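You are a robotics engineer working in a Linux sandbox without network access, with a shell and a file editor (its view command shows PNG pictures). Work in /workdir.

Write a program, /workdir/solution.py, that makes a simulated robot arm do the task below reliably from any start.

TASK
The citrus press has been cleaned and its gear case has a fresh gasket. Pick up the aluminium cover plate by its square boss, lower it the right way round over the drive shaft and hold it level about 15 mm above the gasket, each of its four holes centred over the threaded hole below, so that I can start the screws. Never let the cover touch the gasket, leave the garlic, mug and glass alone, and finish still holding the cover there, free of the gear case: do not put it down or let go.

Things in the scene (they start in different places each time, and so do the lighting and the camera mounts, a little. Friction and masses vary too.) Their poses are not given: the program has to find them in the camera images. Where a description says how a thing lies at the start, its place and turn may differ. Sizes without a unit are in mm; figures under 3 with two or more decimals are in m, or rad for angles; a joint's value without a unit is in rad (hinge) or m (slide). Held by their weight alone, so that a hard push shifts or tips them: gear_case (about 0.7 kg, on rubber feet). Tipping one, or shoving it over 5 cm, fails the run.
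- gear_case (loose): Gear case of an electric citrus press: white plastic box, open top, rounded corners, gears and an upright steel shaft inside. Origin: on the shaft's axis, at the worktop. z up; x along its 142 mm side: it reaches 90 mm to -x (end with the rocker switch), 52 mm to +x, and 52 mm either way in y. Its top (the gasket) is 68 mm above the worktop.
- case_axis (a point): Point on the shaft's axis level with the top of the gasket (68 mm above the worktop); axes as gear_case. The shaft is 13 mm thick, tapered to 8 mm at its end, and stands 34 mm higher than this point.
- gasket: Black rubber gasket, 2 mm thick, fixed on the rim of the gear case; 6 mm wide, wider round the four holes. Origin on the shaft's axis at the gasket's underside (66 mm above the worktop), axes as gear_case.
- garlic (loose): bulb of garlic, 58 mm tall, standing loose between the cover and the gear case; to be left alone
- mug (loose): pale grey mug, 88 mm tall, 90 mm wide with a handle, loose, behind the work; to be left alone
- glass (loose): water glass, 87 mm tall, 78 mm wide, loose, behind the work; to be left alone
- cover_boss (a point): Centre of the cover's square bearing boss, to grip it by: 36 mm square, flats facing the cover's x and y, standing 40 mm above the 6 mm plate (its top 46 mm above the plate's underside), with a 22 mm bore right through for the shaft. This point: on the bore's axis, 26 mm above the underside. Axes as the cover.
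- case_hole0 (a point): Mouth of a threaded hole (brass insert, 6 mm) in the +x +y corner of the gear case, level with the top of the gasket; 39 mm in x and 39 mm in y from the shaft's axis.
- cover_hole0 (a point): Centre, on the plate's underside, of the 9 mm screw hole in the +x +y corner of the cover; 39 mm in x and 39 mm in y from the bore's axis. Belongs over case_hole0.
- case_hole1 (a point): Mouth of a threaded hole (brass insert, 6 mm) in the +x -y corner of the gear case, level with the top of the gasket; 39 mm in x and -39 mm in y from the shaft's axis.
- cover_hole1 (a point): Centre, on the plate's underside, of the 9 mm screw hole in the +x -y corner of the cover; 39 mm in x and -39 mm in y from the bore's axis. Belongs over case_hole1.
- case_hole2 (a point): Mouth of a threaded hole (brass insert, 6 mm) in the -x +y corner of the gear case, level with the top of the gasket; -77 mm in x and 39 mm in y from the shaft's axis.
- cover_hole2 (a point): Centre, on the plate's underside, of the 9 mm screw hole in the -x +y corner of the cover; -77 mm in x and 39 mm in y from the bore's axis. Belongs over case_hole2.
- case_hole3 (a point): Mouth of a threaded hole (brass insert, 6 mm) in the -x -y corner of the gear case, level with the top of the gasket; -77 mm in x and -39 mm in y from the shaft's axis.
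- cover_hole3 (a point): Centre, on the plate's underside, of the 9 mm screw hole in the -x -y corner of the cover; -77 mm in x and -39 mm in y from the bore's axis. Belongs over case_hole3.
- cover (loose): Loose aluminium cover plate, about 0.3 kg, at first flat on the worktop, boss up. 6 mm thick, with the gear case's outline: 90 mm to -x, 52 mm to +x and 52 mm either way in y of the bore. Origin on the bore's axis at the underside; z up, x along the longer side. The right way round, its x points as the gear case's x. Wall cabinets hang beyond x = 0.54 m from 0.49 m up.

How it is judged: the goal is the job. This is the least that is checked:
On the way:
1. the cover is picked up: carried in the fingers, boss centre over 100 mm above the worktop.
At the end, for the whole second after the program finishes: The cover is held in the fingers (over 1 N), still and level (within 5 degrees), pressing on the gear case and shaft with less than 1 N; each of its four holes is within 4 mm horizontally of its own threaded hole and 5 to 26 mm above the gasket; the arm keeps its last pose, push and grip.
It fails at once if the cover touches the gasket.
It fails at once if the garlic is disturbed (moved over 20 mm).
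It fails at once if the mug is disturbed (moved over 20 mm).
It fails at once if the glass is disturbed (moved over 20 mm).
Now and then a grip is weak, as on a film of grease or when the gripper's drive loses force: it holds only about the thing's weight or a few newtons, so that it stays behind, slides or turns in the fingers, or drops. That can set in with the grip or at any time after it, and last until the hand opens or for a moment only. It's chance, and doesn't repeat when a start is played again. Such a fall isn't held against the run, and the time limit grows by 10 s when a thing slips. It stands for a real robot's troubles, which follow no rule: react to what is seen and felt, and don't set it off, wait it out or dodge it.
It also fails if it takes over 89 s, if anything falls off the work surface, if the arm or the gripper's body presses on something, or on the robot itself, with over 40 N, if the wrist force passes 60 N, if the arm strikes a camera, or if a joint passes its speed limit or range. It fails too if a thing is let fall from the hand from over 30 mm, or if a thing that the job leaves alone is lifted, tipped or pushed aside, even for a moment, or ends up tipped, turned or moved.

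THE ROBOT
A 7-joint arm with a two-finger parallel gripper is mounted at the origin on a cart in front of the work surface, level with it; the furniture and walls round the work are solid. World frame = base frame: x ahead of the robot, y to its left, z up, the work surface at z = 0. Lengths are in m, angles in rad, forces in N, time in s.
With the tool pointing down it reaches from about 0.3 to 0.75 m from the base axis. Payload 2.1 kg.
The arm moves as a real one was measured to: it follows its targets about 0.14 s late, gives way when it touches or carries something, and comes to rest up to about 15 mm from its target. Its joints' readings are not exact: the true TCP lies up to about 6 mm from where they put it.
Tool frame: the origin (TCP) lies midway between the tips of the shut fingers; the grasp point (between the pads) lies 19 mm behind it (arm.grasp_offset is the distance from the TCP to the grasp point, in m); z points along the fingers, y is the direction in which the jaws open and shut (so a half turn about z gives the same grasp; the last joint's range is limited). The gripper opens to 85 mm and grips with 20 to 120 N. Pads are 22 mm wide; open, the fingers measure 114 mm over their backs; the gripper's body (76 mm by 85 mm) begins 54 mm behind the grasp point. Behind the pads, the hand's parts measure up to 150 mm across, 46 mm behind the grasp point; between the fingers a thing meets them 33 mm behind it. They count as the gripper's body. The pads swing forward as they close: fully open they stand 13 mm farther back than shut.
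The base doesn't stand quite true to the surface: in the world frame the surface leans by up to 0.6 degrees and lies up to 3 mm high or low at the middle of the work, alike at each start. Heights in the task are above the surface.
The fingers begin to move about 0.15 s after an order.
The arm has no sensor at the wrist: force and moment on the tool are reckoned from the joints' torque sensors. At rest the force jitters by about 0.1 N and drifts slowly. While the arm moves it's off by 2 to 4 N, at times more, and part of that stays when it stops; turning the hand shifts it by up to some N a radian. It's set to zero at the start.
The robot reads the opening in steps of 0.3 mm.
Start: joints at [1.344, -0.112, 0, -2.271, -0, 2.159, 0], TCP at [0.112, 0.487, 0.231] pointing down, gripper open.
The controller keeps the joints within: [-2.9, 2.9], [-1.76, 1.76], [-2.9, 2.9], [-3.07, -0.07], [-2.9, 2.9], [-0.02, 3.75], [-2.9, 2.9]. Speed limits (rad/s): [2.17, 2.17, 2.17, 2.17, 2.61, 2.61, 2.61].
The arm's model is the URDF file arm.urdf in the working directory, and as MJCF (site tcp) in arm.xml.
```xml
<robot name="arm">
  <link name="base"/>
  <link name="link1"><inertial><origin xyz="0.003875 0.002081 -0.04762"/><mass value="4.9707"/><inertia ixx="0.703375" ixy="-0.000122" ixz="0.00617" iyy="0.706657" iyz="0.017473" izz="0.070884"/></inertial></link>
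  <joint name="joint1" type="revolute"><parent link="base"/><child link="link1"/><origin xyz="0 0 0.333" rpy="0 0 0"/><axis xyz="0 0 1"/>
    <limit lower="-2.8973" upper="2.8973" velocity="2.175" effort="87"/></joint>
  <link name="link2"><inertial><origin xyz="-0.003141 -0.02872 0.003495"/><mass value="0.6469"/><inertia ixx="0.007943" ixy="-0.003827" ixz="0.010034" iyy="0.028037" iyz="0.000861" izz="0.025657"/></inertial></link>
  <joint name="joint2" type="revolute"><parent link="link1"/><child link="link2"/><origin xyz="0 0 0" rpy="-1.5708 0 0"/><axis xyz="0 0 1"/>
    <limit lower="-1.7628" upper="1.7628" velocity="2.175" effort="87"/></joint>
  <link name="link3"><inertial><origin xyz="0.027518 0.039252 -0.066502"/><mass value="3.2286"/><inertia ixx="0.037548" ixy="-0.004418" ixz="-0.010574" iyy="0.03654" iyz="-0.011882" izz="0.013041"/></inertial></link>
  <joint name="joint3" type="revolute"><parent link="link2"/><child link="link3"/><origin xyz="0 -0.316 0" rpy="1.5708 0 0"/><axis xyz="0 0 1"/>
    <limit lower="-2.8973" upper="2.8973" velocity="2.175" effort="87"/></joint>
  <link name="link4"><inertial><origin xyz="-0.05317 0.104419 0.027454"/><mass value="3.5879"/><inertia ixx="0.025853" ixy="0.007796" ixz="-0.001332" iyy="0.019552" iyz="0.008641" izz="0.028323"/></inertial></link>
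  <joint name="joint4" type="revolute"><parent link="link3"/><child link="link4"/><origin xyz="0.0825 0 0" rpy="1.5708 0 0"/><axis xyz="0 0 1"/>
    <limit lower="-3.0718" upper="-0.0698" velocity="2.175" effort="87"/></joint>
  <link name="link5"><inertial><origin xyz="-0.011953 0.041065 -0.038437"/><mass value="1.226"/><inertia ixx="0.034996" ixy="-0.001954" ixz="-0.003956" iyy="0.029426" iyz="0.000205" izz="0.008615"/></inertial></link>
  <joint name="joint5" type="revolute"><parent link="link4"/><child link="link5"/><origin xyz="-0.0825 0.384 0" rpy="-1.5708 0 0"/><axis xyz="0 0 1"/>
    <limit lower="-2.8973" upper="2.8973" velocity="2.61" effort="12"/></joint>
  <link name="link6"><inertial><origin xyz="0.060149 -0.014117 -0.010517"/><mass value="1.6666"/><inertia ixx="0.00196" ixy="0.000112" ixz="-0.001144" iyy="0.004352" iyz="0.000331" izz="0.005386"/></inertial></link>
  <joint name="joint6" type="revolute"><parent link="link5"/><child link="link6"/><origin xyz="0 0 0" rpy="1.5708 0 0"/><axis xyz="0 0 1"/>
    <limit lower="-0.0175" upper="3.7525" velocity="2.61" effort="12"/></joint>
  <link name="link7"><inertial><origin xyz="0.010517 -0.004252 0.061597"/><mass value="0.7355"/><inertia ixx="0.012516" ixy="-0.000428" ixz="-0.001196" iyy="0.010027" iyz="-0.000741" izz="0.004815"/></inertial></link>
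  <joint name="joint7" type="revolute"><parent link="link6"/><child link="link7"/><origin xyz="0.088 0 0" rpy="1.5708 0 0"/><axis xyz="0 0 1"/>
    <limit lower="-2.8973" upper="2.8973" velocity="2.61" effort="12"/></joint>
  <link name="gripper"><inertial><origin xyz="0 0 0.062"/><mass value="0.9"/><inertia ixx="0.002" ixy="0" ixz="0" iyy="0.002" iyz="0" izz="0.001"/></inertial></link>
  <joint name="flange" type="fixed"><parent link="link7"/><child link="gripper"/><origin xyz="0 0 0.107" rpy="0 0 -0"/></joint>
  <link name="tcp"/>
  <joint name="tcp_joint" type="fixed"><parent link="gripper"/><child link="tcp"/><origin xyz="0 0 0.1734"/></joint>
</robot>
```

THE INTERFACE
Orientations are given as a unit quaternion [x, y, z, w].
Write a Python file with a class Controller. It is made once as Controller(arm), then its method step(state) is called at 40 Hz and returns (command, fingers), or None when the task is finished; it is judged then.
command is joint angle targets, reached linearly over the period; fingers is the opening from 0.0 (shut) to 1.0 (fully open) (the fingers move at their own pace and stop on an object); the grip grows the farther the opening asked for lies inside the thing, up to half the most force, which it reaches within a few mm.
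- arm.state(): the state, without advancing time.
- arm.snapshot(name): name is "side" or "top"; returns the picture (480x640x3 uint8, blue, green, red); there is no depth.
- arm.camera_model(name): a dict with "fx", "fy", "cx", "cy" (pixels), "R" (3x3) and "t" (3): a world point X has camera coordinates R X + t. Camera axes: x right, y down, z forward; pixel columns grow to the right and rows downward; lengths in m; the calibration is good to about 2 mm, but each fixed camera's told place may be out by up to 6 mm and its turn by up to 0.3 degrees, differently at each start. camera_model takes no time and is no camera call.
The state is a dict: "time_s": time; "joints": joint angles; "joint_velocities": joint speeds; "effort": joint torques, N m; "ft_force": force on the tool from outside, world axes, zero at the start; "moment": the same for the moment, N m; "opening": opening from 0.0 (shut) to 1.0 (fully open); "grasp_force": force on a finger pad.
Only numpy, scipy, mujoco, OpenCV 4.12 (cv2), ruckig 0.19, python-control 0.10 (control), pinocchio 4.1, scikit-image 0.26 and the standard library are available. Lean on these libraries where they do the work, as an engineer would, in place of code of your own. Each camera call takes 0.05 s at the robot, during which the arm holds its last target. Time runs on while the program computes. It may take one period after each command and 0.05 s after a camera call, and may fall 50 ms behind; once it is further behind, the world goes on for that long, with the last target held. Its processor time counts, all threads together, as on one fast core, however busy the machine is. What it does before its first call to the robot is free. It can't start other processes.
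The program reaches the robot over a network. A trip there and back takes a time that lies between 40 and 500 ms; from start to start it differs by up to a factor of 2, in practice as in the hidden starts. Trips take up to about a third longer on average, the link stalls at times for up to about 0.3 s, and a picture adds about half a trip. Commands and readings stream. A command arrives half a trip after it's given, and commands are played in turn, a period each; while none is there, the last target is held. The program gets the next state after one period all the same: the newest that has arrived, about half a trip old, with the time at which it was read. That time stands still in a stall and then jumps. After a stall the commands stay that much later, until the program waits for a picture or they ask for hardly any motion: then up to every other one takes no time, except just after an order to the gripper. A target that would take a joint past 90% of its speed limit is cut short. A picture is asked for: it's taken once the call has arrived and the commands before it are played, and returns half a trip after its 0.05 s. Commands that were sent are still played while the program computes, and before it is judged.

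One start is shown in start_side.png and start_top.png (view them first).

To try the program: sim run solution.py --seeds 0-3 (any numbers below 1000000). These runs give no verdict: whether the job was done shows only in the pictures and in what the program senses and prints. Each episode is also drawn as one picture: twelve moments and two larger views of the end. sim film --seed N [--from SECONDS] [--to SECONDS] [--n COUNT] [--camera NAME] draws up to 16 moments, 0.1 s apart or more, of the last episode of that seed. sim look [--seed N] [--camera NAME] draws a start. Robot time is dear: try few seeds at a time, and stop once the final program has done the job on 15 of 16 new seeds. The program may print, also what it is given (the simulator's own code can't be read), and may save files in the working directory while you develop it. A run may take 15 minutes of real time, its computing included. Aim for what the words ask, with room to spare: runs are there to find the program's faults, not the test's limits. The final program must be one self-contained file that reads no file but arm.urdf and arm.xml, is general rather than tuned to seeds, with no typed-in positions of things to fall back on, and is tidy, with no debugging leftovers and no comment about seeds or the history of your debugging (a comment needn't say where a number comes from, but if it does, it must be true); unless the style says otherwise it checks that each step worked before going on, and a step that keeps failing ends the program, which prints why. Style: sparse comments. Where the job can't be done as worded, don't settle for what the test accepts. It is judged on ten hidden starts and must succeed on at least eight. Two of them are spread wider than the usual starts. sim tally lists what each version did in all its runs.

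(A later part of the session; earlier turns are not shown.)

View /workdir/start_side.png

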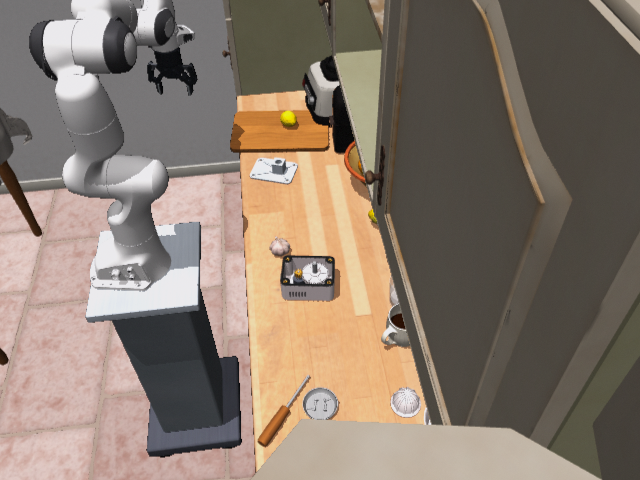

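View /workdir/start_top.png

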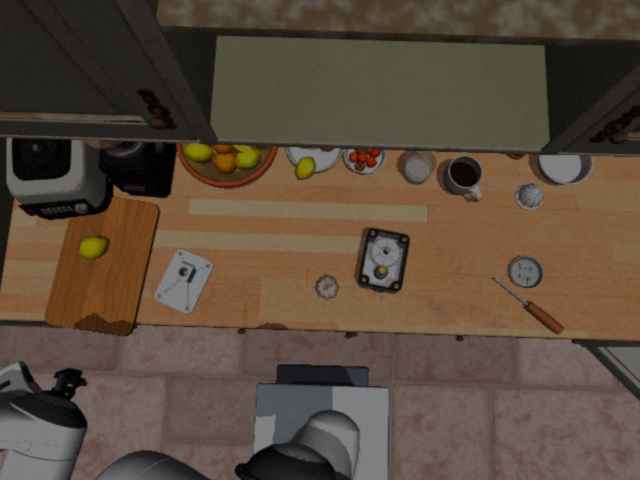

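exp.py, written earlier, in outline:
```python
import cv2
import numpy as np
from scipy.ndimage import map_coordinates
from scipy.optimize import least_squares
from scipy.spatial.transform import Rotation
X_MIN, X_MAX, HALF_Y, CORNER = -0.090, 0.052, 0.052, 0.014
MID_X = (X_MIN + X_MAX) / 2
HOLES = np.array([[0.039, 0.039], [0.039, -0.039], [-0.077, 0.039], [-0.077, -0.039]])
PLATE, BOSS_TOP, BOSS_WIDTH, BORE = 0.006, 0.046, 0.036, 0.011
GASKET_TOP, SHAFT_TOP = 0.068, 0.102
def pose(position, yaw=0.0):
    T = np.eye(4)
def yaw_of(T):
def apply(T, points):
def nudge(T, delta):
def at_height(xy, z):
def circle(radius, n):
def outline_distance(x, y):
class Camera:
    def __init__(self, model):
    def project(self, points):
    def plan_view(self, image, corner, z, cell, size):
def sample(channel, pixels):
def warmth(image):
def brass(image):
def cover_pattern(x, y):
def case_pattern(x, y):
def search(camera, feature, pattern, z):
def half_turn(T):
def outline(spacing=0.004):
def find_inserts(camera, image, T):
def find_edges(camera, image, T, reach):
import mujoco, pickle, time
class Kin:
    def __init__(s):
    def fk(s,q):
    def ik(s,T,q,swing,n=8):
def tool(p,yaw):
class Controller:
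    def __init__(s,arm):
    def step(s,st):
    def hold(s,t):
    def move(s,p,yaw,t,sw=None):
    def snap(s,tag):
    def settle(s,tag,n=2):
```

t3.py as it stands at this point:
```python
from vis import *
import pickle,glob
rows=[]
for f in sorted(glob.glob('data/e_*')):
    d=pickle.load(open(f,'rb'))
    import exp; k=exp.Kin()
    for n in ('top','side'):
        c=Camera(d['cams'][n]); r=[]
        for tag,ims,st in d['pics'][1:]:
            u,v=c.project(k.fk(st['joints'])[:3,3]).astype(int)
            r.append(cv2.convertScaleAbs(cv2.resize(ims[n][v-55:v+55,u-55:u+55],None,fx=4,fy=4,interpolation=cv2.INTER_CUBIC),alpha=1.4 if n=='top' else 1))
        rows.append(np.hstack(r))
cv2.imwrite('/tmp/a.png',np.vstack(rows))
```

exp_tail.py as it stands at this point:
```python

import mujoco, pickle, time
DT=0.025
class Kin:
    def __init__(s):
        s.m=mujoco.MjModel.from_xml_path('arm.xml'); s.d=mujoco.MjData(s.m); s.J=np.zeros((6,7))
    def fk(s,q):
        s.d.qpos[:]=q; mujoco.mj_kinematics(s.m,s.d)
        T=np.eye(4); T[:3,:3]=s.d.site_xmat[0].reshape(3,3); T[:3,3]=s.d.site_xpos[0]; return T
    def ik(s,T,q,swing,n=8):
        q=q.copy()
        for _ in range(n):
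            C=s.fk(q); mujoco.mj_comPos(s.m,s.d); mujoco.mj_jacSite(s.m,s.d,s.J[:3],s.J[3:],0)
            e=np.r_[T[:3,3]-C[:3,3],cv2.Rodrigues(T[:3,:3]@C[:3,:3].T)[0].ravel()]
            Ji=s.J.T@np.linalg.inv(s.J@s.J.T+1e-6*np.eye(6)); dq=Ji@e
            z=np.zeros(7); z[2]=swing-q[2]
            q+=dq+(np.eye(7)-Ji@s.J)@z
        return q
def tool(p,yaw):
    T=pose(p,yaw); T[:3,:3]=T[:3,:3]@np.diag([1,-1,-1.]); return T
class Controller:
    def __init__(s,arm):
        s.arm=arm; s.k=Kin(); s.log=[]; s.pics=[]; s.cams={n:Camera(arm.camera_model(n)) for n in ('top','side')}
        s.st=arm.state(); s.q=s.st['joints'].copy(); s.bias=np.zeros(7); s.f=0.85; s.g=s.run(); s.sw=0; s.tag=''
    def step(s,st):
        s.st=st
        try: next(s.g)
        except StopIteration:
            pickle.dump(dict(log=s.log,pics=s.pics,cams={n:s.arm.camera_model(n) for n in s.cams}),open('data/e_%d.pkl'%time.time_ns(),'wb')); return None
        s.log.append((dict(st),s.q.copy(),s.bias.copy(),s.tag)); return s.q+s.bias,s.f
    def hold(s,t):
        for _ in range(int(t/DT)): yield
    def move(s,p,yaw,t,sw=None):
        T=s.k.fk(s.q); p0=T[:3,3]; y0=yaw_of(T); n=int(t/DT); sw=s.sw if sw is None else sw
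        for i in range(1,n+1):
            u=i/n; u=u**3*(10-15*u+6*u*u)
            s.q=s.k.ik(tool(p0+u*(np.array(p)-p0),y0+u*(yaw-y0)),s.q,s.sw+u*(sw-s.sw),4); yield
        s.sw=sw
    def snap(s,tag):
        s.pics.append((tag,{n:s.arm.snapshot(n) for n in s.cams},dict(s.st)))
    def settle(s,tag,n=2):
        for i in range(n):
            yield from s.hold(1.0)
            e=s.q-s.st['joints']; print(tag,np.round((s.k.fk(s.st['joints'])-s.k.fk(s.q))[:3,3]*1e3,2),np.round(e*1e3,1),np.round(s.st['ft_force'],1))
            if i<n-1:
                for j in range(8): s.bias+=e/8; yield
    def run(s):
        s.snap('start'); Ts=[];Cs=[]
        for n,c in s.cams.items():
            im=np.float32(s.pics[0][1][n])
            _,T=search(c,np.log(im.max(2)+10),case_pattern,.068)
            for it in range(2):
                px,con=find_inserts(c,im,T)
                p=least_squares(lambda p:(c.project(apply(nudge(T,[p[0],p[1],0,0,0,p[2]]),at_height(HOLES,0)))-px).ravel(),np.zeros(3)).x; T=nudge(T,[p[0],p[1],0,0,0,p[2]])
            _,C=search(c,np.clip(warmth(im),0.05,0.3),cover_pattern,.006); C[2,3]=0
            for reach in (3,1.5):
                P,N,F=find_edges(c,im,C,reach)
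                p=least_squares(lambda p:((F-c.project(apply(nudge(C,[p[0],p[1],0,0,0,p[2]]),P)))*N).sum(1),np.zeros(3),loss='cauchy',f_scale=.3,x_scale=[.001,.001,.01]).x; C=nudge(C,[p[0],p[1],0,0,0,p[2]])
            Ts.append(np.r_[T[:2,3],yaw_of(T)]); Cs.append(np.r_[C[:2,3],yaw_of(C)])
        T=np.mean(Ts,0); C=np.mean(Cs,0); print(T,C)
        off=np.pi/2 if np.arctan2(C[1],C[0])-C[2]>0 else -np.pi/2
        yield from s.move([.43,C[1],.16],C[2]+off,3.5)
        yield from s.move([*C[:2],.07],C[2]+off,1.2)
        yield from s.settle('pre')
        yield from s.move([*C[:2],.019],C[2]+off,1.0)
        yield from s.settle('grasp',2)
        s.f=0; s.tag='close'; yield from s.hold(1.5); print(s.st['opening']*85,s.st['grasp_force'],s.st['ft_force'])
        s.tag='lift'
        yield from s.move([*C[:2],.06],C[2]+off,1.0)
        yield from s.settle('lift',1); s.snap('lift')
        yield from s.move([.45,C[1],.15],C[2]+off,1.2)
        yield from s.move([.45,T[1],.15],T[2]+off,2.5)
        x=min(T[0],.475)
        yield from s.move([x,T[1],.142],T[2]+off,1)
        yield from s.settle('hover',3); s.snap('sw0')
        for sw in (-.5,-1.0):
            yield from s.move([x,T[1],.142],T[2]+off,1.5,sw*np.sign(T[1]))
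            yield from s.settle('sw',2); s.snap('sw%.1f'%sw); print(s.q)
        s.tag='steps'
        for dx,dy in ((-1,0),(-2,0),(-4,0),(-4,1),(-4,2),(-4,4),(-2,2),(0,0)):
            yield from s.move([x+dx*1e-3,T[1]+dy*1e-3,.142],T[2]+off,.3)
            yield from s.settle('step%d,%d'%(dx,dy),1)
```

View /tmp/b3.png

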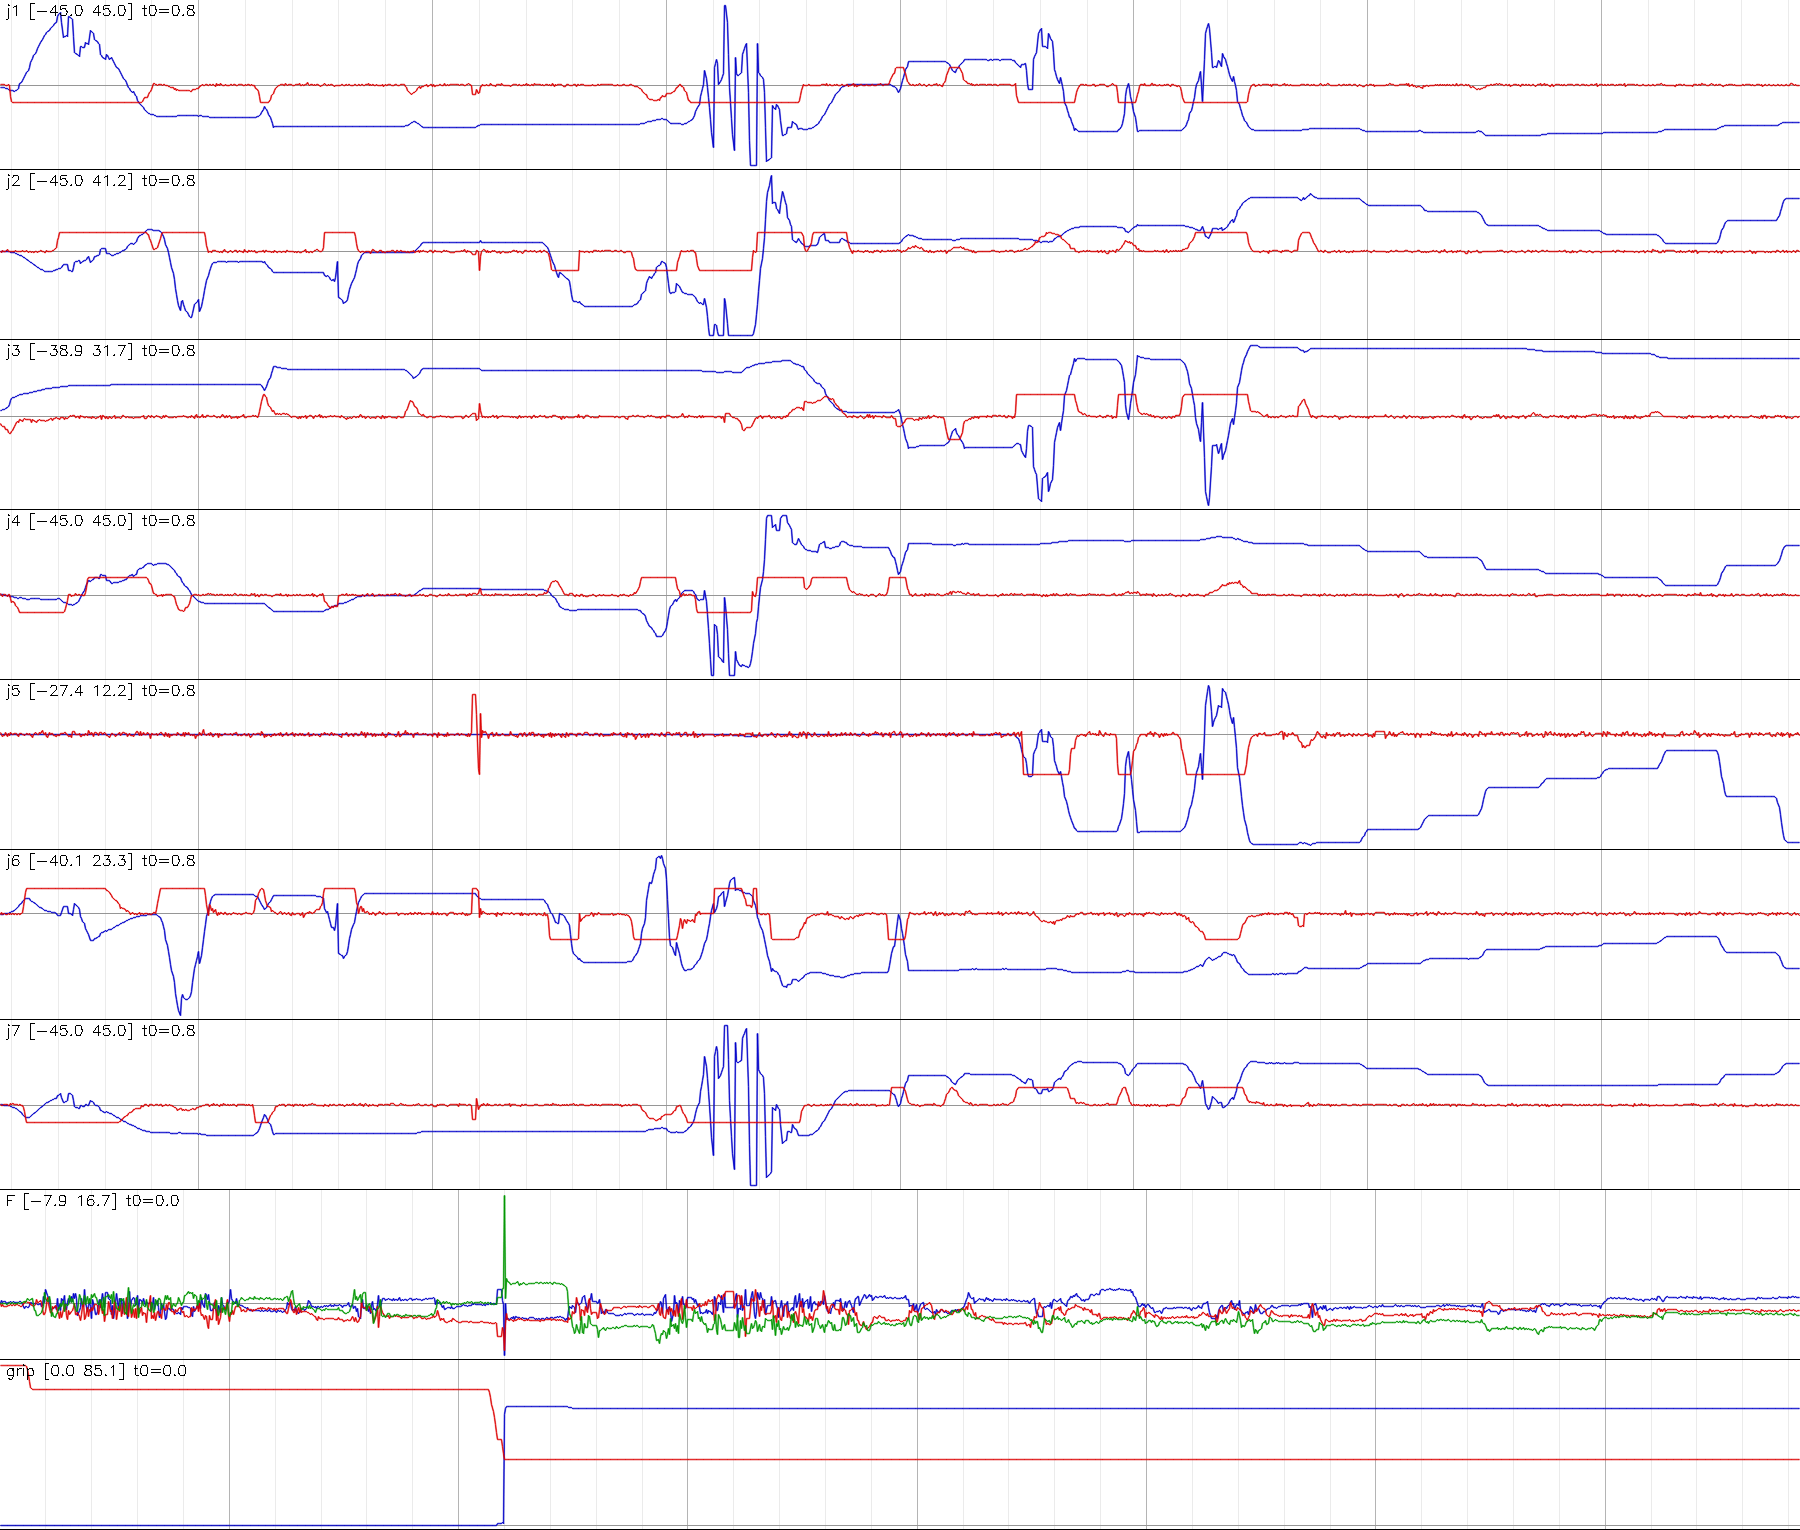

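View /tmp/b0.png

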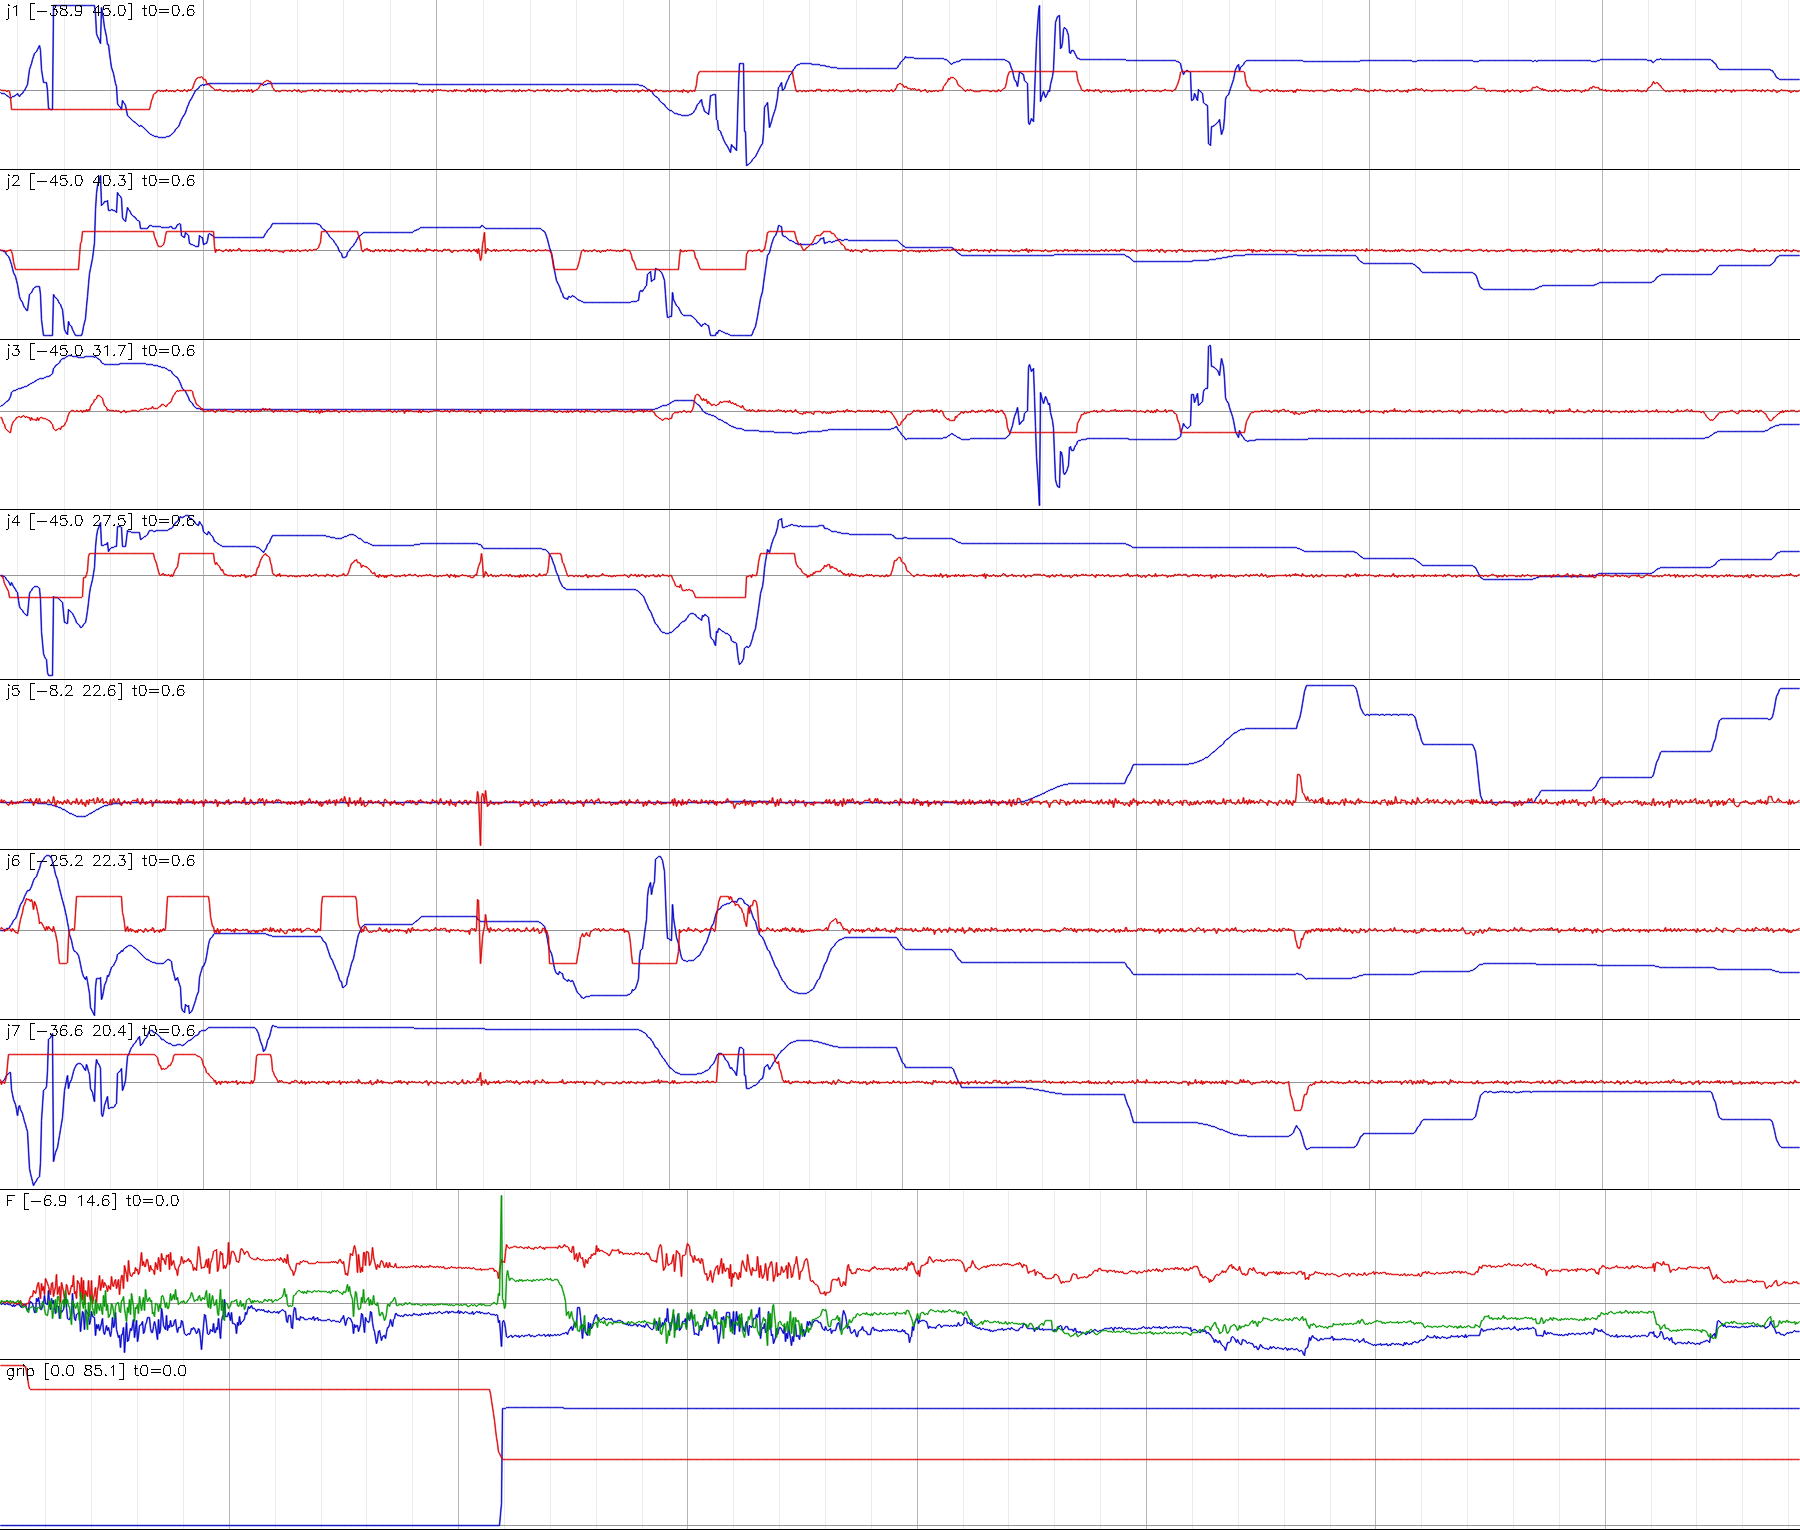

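```bash
cd /workdir; cat > t5.py <<'E'
import pickle,glob,numpy as np,mujoco,sys
from scipy.optimize import least_squares
import exp; k=exp.Kin()
np.set_printoptions(precision=2,suppress=True,linewidth=170)
S=[]
for fi,f in enumerate(sorted(glob.glob('data/e_*'))):
    d=pickle.load(open(f,'rb')); L=d['log']
    q=np.array([l[0]['joints'] for l in L]); c=np.array([l[1]+l[2] for l in L]); g=np.array([l[0]['grasp_force'] for l in L])
    for i in range(60,len(L)-1):
        if np.abs(c[i]-c[i-36]).max()<1e-7 and np.abs(c[i+1]-c[i]).max()>1e-7 :
            j=min(i+8,len(L)-1)
            T=k.fk(q[j]); mujoco.mj_comPos(k.m,k.d); mujoco.mj_jacSite(k.m,k.d,k.J[:3],k.J[3:],0)
            if g[i]>1 and T[2,3]<.03: continue
            mv=q[j]-q[i-26]
            S.append((fi,k.J.copy(),T,c[i]-q[j],np.sign(mv)*(np.abs(mv)>4e-4),g[i]>1))
print(len(S))
def tau(p,s):
    fi,J,T,e,dr,ld=s
    J=J.copy(); r=-T[:3,2]*p[2]; Jf=J[:3]+np.cross(J[3:].T,r).T
    K=p[0]*100*Jf.T@Jf+p[1]*10*J[3:].T@J[3:]+np.diag(p[3:10]*10)
    return K@e-ld*J[2]*3.0
p0=np.r_[4,1.5,.17,4,3,5,2.5,3.5,2.5,1,np.ones(7)*.6,np.zeros(7)]
def res(p):
    return np.concatenate([(tau(p,s)-p[10:17]*s[4]-p[17:])[s[4]!=0]/.05 for s in S]+[(p[3:10]/p0[3:10]-1)/.1,p[17:]/.2])
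r=least_squares(res,p0,loss='soft_l1'); p=r.x; print(p[:3],p[3:10],p[10:17],p[17:],r.fun.std())
for s in S: print(s[0],tau(p,s),s[4])
E
python t5.py
```

```text
36
[ 4.16 -0.51  0.18] [ 2.46 -0.88  3.9   0.78  3.37  2.49  0.97] [0.93 0.27 0.38 0.83 0.83 0.29 0.12] [-0.25 -0.25  0.12 -0.   -0.09 -0.1   0.01] 2.7170841296277857
0 [ 0.71 -0.41  0.64  0.89 -0.08  0.17  0.11] [1. 1. 0. 1. 0. 1. 1.]
0 [ 0.68 -0.11  0.63  0.83 -0.08  0.15  0.11] [ 1.  0.  1.  1. -0.  0.  1.]
0 [ 0.69 -0.24  0.64  0.78 -0.1   0.19  0.11] [-0.  1.  0.  1. -0.  1. -0.]
0 [ 0.66 -0.44  0.61  0.22 -0.08 -0.43  0.11] [-0. -1.  0. -0. -0. -1. -0.]
0 [ 0.64  0.49  0.02  0.48 -0.03  0.06  0.07] [-0.  1. -0.  1. -0.  1.  0.]
0 [ 0.82  0.34 -0.1   0.48 -0.   -0.04  0.04] [ 1.  0. -1.  1.  0. -0. -0.]
0 [ 0.7   0.18 -0.22  0.49  0.02 -0.13  0.01] [ 1.  0. -1. -0.  0. -0. -0.]
0 [ 0.7   0.23 -0.22  0.43  0.13 -0.15 -0.02] [ 1. -0. -1. -0. -0.  0.  0.]
0 [ 0.58  0.2  -0.34  0.35  0.27 -0.26 -0.08] [-0.  0. -0.  0.  0. -0. -0.]
0 [ 0.58  0.33 -0.34  0.06  0.48 -0.31 -0.13] [ 1.  0. -1.  0.  0. -0.  0.]
0 [ 0.6   0.45 -0.3  -0.19  0.73 -0.38 -0.18] [ 0.  0. -1.  0.  1. -1. -1.]
0 [ 0.63  0.48 -0.27 -0.33  0.54 -0.39 -0.13] [ 1.  0. -0. -0. -0. -0.  0.]
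0 [ 0.64  0.52 -0.26 -0.47  0.35 -0.4  -0.09] [ 1.  0.  0. -0. -0. -0.  0.]
0 [ 0.66  0.6  -0.24 -0.74 -0.04 -0.42 -0.  ] [ 1. -0. -0.  0.  0. -1. -0.]
0 [ 0.69  0.58 -0.22 -0.67  0.04 -0.41 -0.01] [ 1.  0. -0.  0. -0. -0. -0.]
0 [ 0.72  0.56 -0.19 -0.61  0.12 -0.4  -0.02] [ 1. -0. -0. -0.  0.  0. -0.]
0 [ 0.79  0.52 -0.12 -0.48  0.27 -0.38 -0.03] [ 1.  0. -0. -0. -0. -0.  0.]
0 [ 0.45  0.48 -0.19 -0.32  0.5  -0.36 -0.11] [ 0.  0. -1.  0.  0.  0.  0.]
1 [-0.98 -0.36  0.02  0.18  0.05  0.2  -0.1 ] [-1.  1.  0. -0.  0.  1. -1.]
1 [-0.9  -0.58  0.47  0.18  0.04  0.19 -0.09] [-1. -0.  1. -0.  0.  1. -1.]
1 [-0.88 -0.18  0.49  0.19  0.04  0.22 -0.09] [-0.  1.  0. -0.  0.  1. -0.]
1 [-0.83 -0.66  0.5   0.3   0.04 -0.41 -0.08] [-0. -1.  0.  0.  0. -1.  0.]
1 [ 0.34  0.02  0.41  0.9  -0.02 -0.35  0.05] [ 0.  1.  1.  1. -0. -1. -0.]
1 [ 0.51  0.08 -0.31  0.91 -0.04 -0.31  0.08] [ 1.  1. -1.  1.  0. -1.  1.]
1 [ 0.55  0.11 -0.31  0.88 -0.04 -0.3   0.08] [ 1.  1. -1.  1.  0. -0.  1.]
1 [-1.19  0.23  0.42  0.85 -0.84 -0.35  0.17] [-1.  1.  1.  0. -1. -1.  1.]
1 [-1.17  0.23  0.42  0.84 -0.84 -0.35  0.17] [-1.  1.  1.  1. -1. -1.  1.]
1 [-1.2   0.    0.51  0.8  -1.   -0.45  0.17] [-1.  1.  1.  1. -1. -1.  1.]
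1 [-1.12  0.01  0.53  0.75 -0.99 -0.41  0.17] [ 0.  1.  1.  0. -1. -1.  0.]
1 [-1.26  0.04  0.44  0.64 -0.88 -0.4   0.14] [-0. -0. -0.  0.  0. -0.  0.]
1 [-1.25  0.08  0.46  0.5  -0.76 -0.39  0.12] [-1. -0.  0.  0.  0. -0. -0.]
1 [-1.27  0.15  0.47  0.24 -0.51 -0.36  0.07] [-1. -0.  0.  0. -0.  0.  0.]
1 [-1.17  0.19  0.49  0.11 -0.43 -0.35  0.06] [ 0.  0.  1.  0.  0. -0. -0.]
1 [-1.06  0.24  0.53 -0.02 -0.35 -0.34  0.06] [-0.  0.  1.  0.  0. -0.  0.]
1 [-0.85  0.33  0.57 -0.29 -0.19 -0.33  0.05] [-0. -0.  1. -0. -0.  0. -0.]
1 [-0.96  0.21  0.43  0.18 -0.6  -0.38  0.11] [-0. -0.  0.  0.  0. -0. -0.]
```

```bash
cd /workdir; mkdir -p old; mv data/e_* old/; python - <<'E'
s=open('exp_tail.py').read()
s=s.replace("def tool(p,yaw):\n    T=pose(p,yaw); T[:3,:3]=T[:3,:3]@np.diag([1,-1,-1.]); return T","def tool(p,yaw,lean=0):\n    T=pose(p,yaw); T[:3,:3]=Rotation.from_euler('y',-lean).as_matrix()@T[:3,:3]@np.diag([1,-1,-1.]); return T")
s=s.replace("def move(s,p,yaw,t,sw=None):","def move(s,p,yaw,t,sw=None,lean=0):").replace("y0=yaw_of(T);","y0=s.yaw;").replace("y0+u*(yaw-y0))","y0+u*(yaw-y0),s.lean+u*(lean-s.lean))").replace("        s.sw=sw\n","        s.sw=sw; s.yaw=yaw; s.lean=lean\n").replace("s.sw=0;","s.sw=0; s.lean=0; s.yaw=yaw_of(s.k.fk(s.q));")
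s=s[:s.index("        yield from s.settle('lift',1)")]+'''
        yield from s.move([.45,C[1],.15],C[2]+off,1.2)
        yield from s.move([.45,T[1]*.5,.17],T[2]+off,2.5)
        for ln in (.4,.6):
            yield from s.move([T[0],T[1],.18],T[2]+off,2,lean=ln)
            yield from s.hold(.6); s.snap('lean'); yield from s.hold(.6); s.pics[-1]=(s.pics[-1][0],s.pics[-1][1],dict(s.st)); print(s.q)
        yield from s.move([min(T[0],.47),T[1],.145],T[2]+off,2)
        yield from s.hold(.6); s.snap('up'); yield from s.hold(.6); s.pics[-1]=(s.pics[-1][0],s.pics[-1][1],dict(s.st))
        yield from s.move([.42,T[1],.23],T[2]+off,1.5)
        s.bias[:]=0; rng=np.random.default_rng(int(abs(T[1])*1e4)); q0=s.q.copy(); s.tag='id'
        for i in range(24):
            a=s.q.copy(); d=np.where(np.abs(a-q0)>.05,-np.sign(a-q0),rng.choice([-1,1],7))*np.array([.06,.05,.06,.06,.07,.06,.06])*rng.uniform(.8,1.2,7)
            for u in np.linspace(0,1,24):
                s.q=a+d*u**3*(10-15*u+6*u*u); yield
            yield from s.hold(1.1)
'''
open('exp_tail.py','w').write(s)
E
cat vis.py exp_tail.py > exp.py; time sim run exp.py --seeds 2-3; python t3.py
```

View /tmp/a.png

```text
seed 2: ran (75.69 s, 0.71 s of it while the program computed)
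  peaks (forces smoothed over 0.04 s; joint_speed as a share of its limit): {'wrist_N': 7.0, 'joint_speed': 0.43}
  printed:
    [ 0.49893856 -0.31471088 -0.40483898] [ 0.43520663  0.33950805 -0.69391318]
    pre [-1.69  0.3  -2.03] [-18.2  -5.7  14.5  -4.5  -0.    7.6 -17.2] [-1.7 -0.7  0.6]
    pre [ 1.62 -0.35 -1.36] [-4.9 -5.7  6.6 -4.6 -0.  -0.3  1.1] [-0.7 -2.3 -0.7]
    grasp [ 0.18 -1.46  2.01] [-4.9  6.5  6.3  4.2 -0.   1.5  1. ] [ 0.5 -2.  -1.8]
    grasp [-0.66 -0.54  1.62] [-0.6  5.8  0.6  4.2 -0.   0.9  1.1] [-0.1 -2.6 -0.4]
    35.03811475409836 63.016512393951416 [-2.12316686 -2.49245254  3.77531505]
    [-6.02999890e-01  5.36326120e-02 -2.83244366e-07 -2.33448118e+00
      5.08429377e-01  2.67074729e+00 -2.19211494e+00]
    [-5.92601011e-01  3.35858351e-02  2.26764242e-08 -2.39720131e+00
      1.04369803e+00  2.76808731e+00 -2.68529407e+00]
seed 3: ran (75.91 s, 0.62 s of it while the program computed)
  peaks (forces smoothed over 0.04 s; joint_speed as a share of its limit): {'wrist_N': 6.21, 'joint_speed': 0.78}
  printed:
    [0.48236501 0.26171404 0.08372341] [ 0.50377726 -0.34969687 -0.6731048 ]
    pre [-4.46  2.26 -1.62] [ 1.7  7.1 -0.8 15.8  1.5 -4.7 16.3] [-0.2 -2.1 -2.5]
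    pre [-0.83 -0.27  1.82] [ 1.7  7.  -0.8  7.2  1.5 -4.7  0.1] [-0.1 -1.8 -3.4]
    grasp [-0.98 -0.09  0.97] [ 1.7  2.8 -0.8  1.1  1.5  3.8 -0. ] [-2.3 -0.7 -2.6]
    grasp [-0.94 -0.04  0.98] [ 1.5  2.8 -0.8  1.1  1.5  3.8 -0.2] [-2.2 -0.8 -3.1]
    35.03811475409836 62.91237831115723 [-2.40946477  0.58664863 -2.25777268]
    [ 5.25820793e-01 -6.14714486e-02  5.30135288e-07 -2.48481569e+00
     -5.06269388e-01  2.72671037e+00 -6.94072776e-01]
    [ 4.98326299e-01 -7.77744820e-02  6.80064544e-08 -2.53736102e+00
     -1.10630062e+00  2.83494669e+00 -1.45526808e-01]
seed 2 drawn, picture: /workdir/pics/film_16_2.png
seed 3 drawn, picture: /workdir/pics/film_16_3.png
2 run

real	4m7.130s
user	0m0.068s
sys	0m0.022s
```

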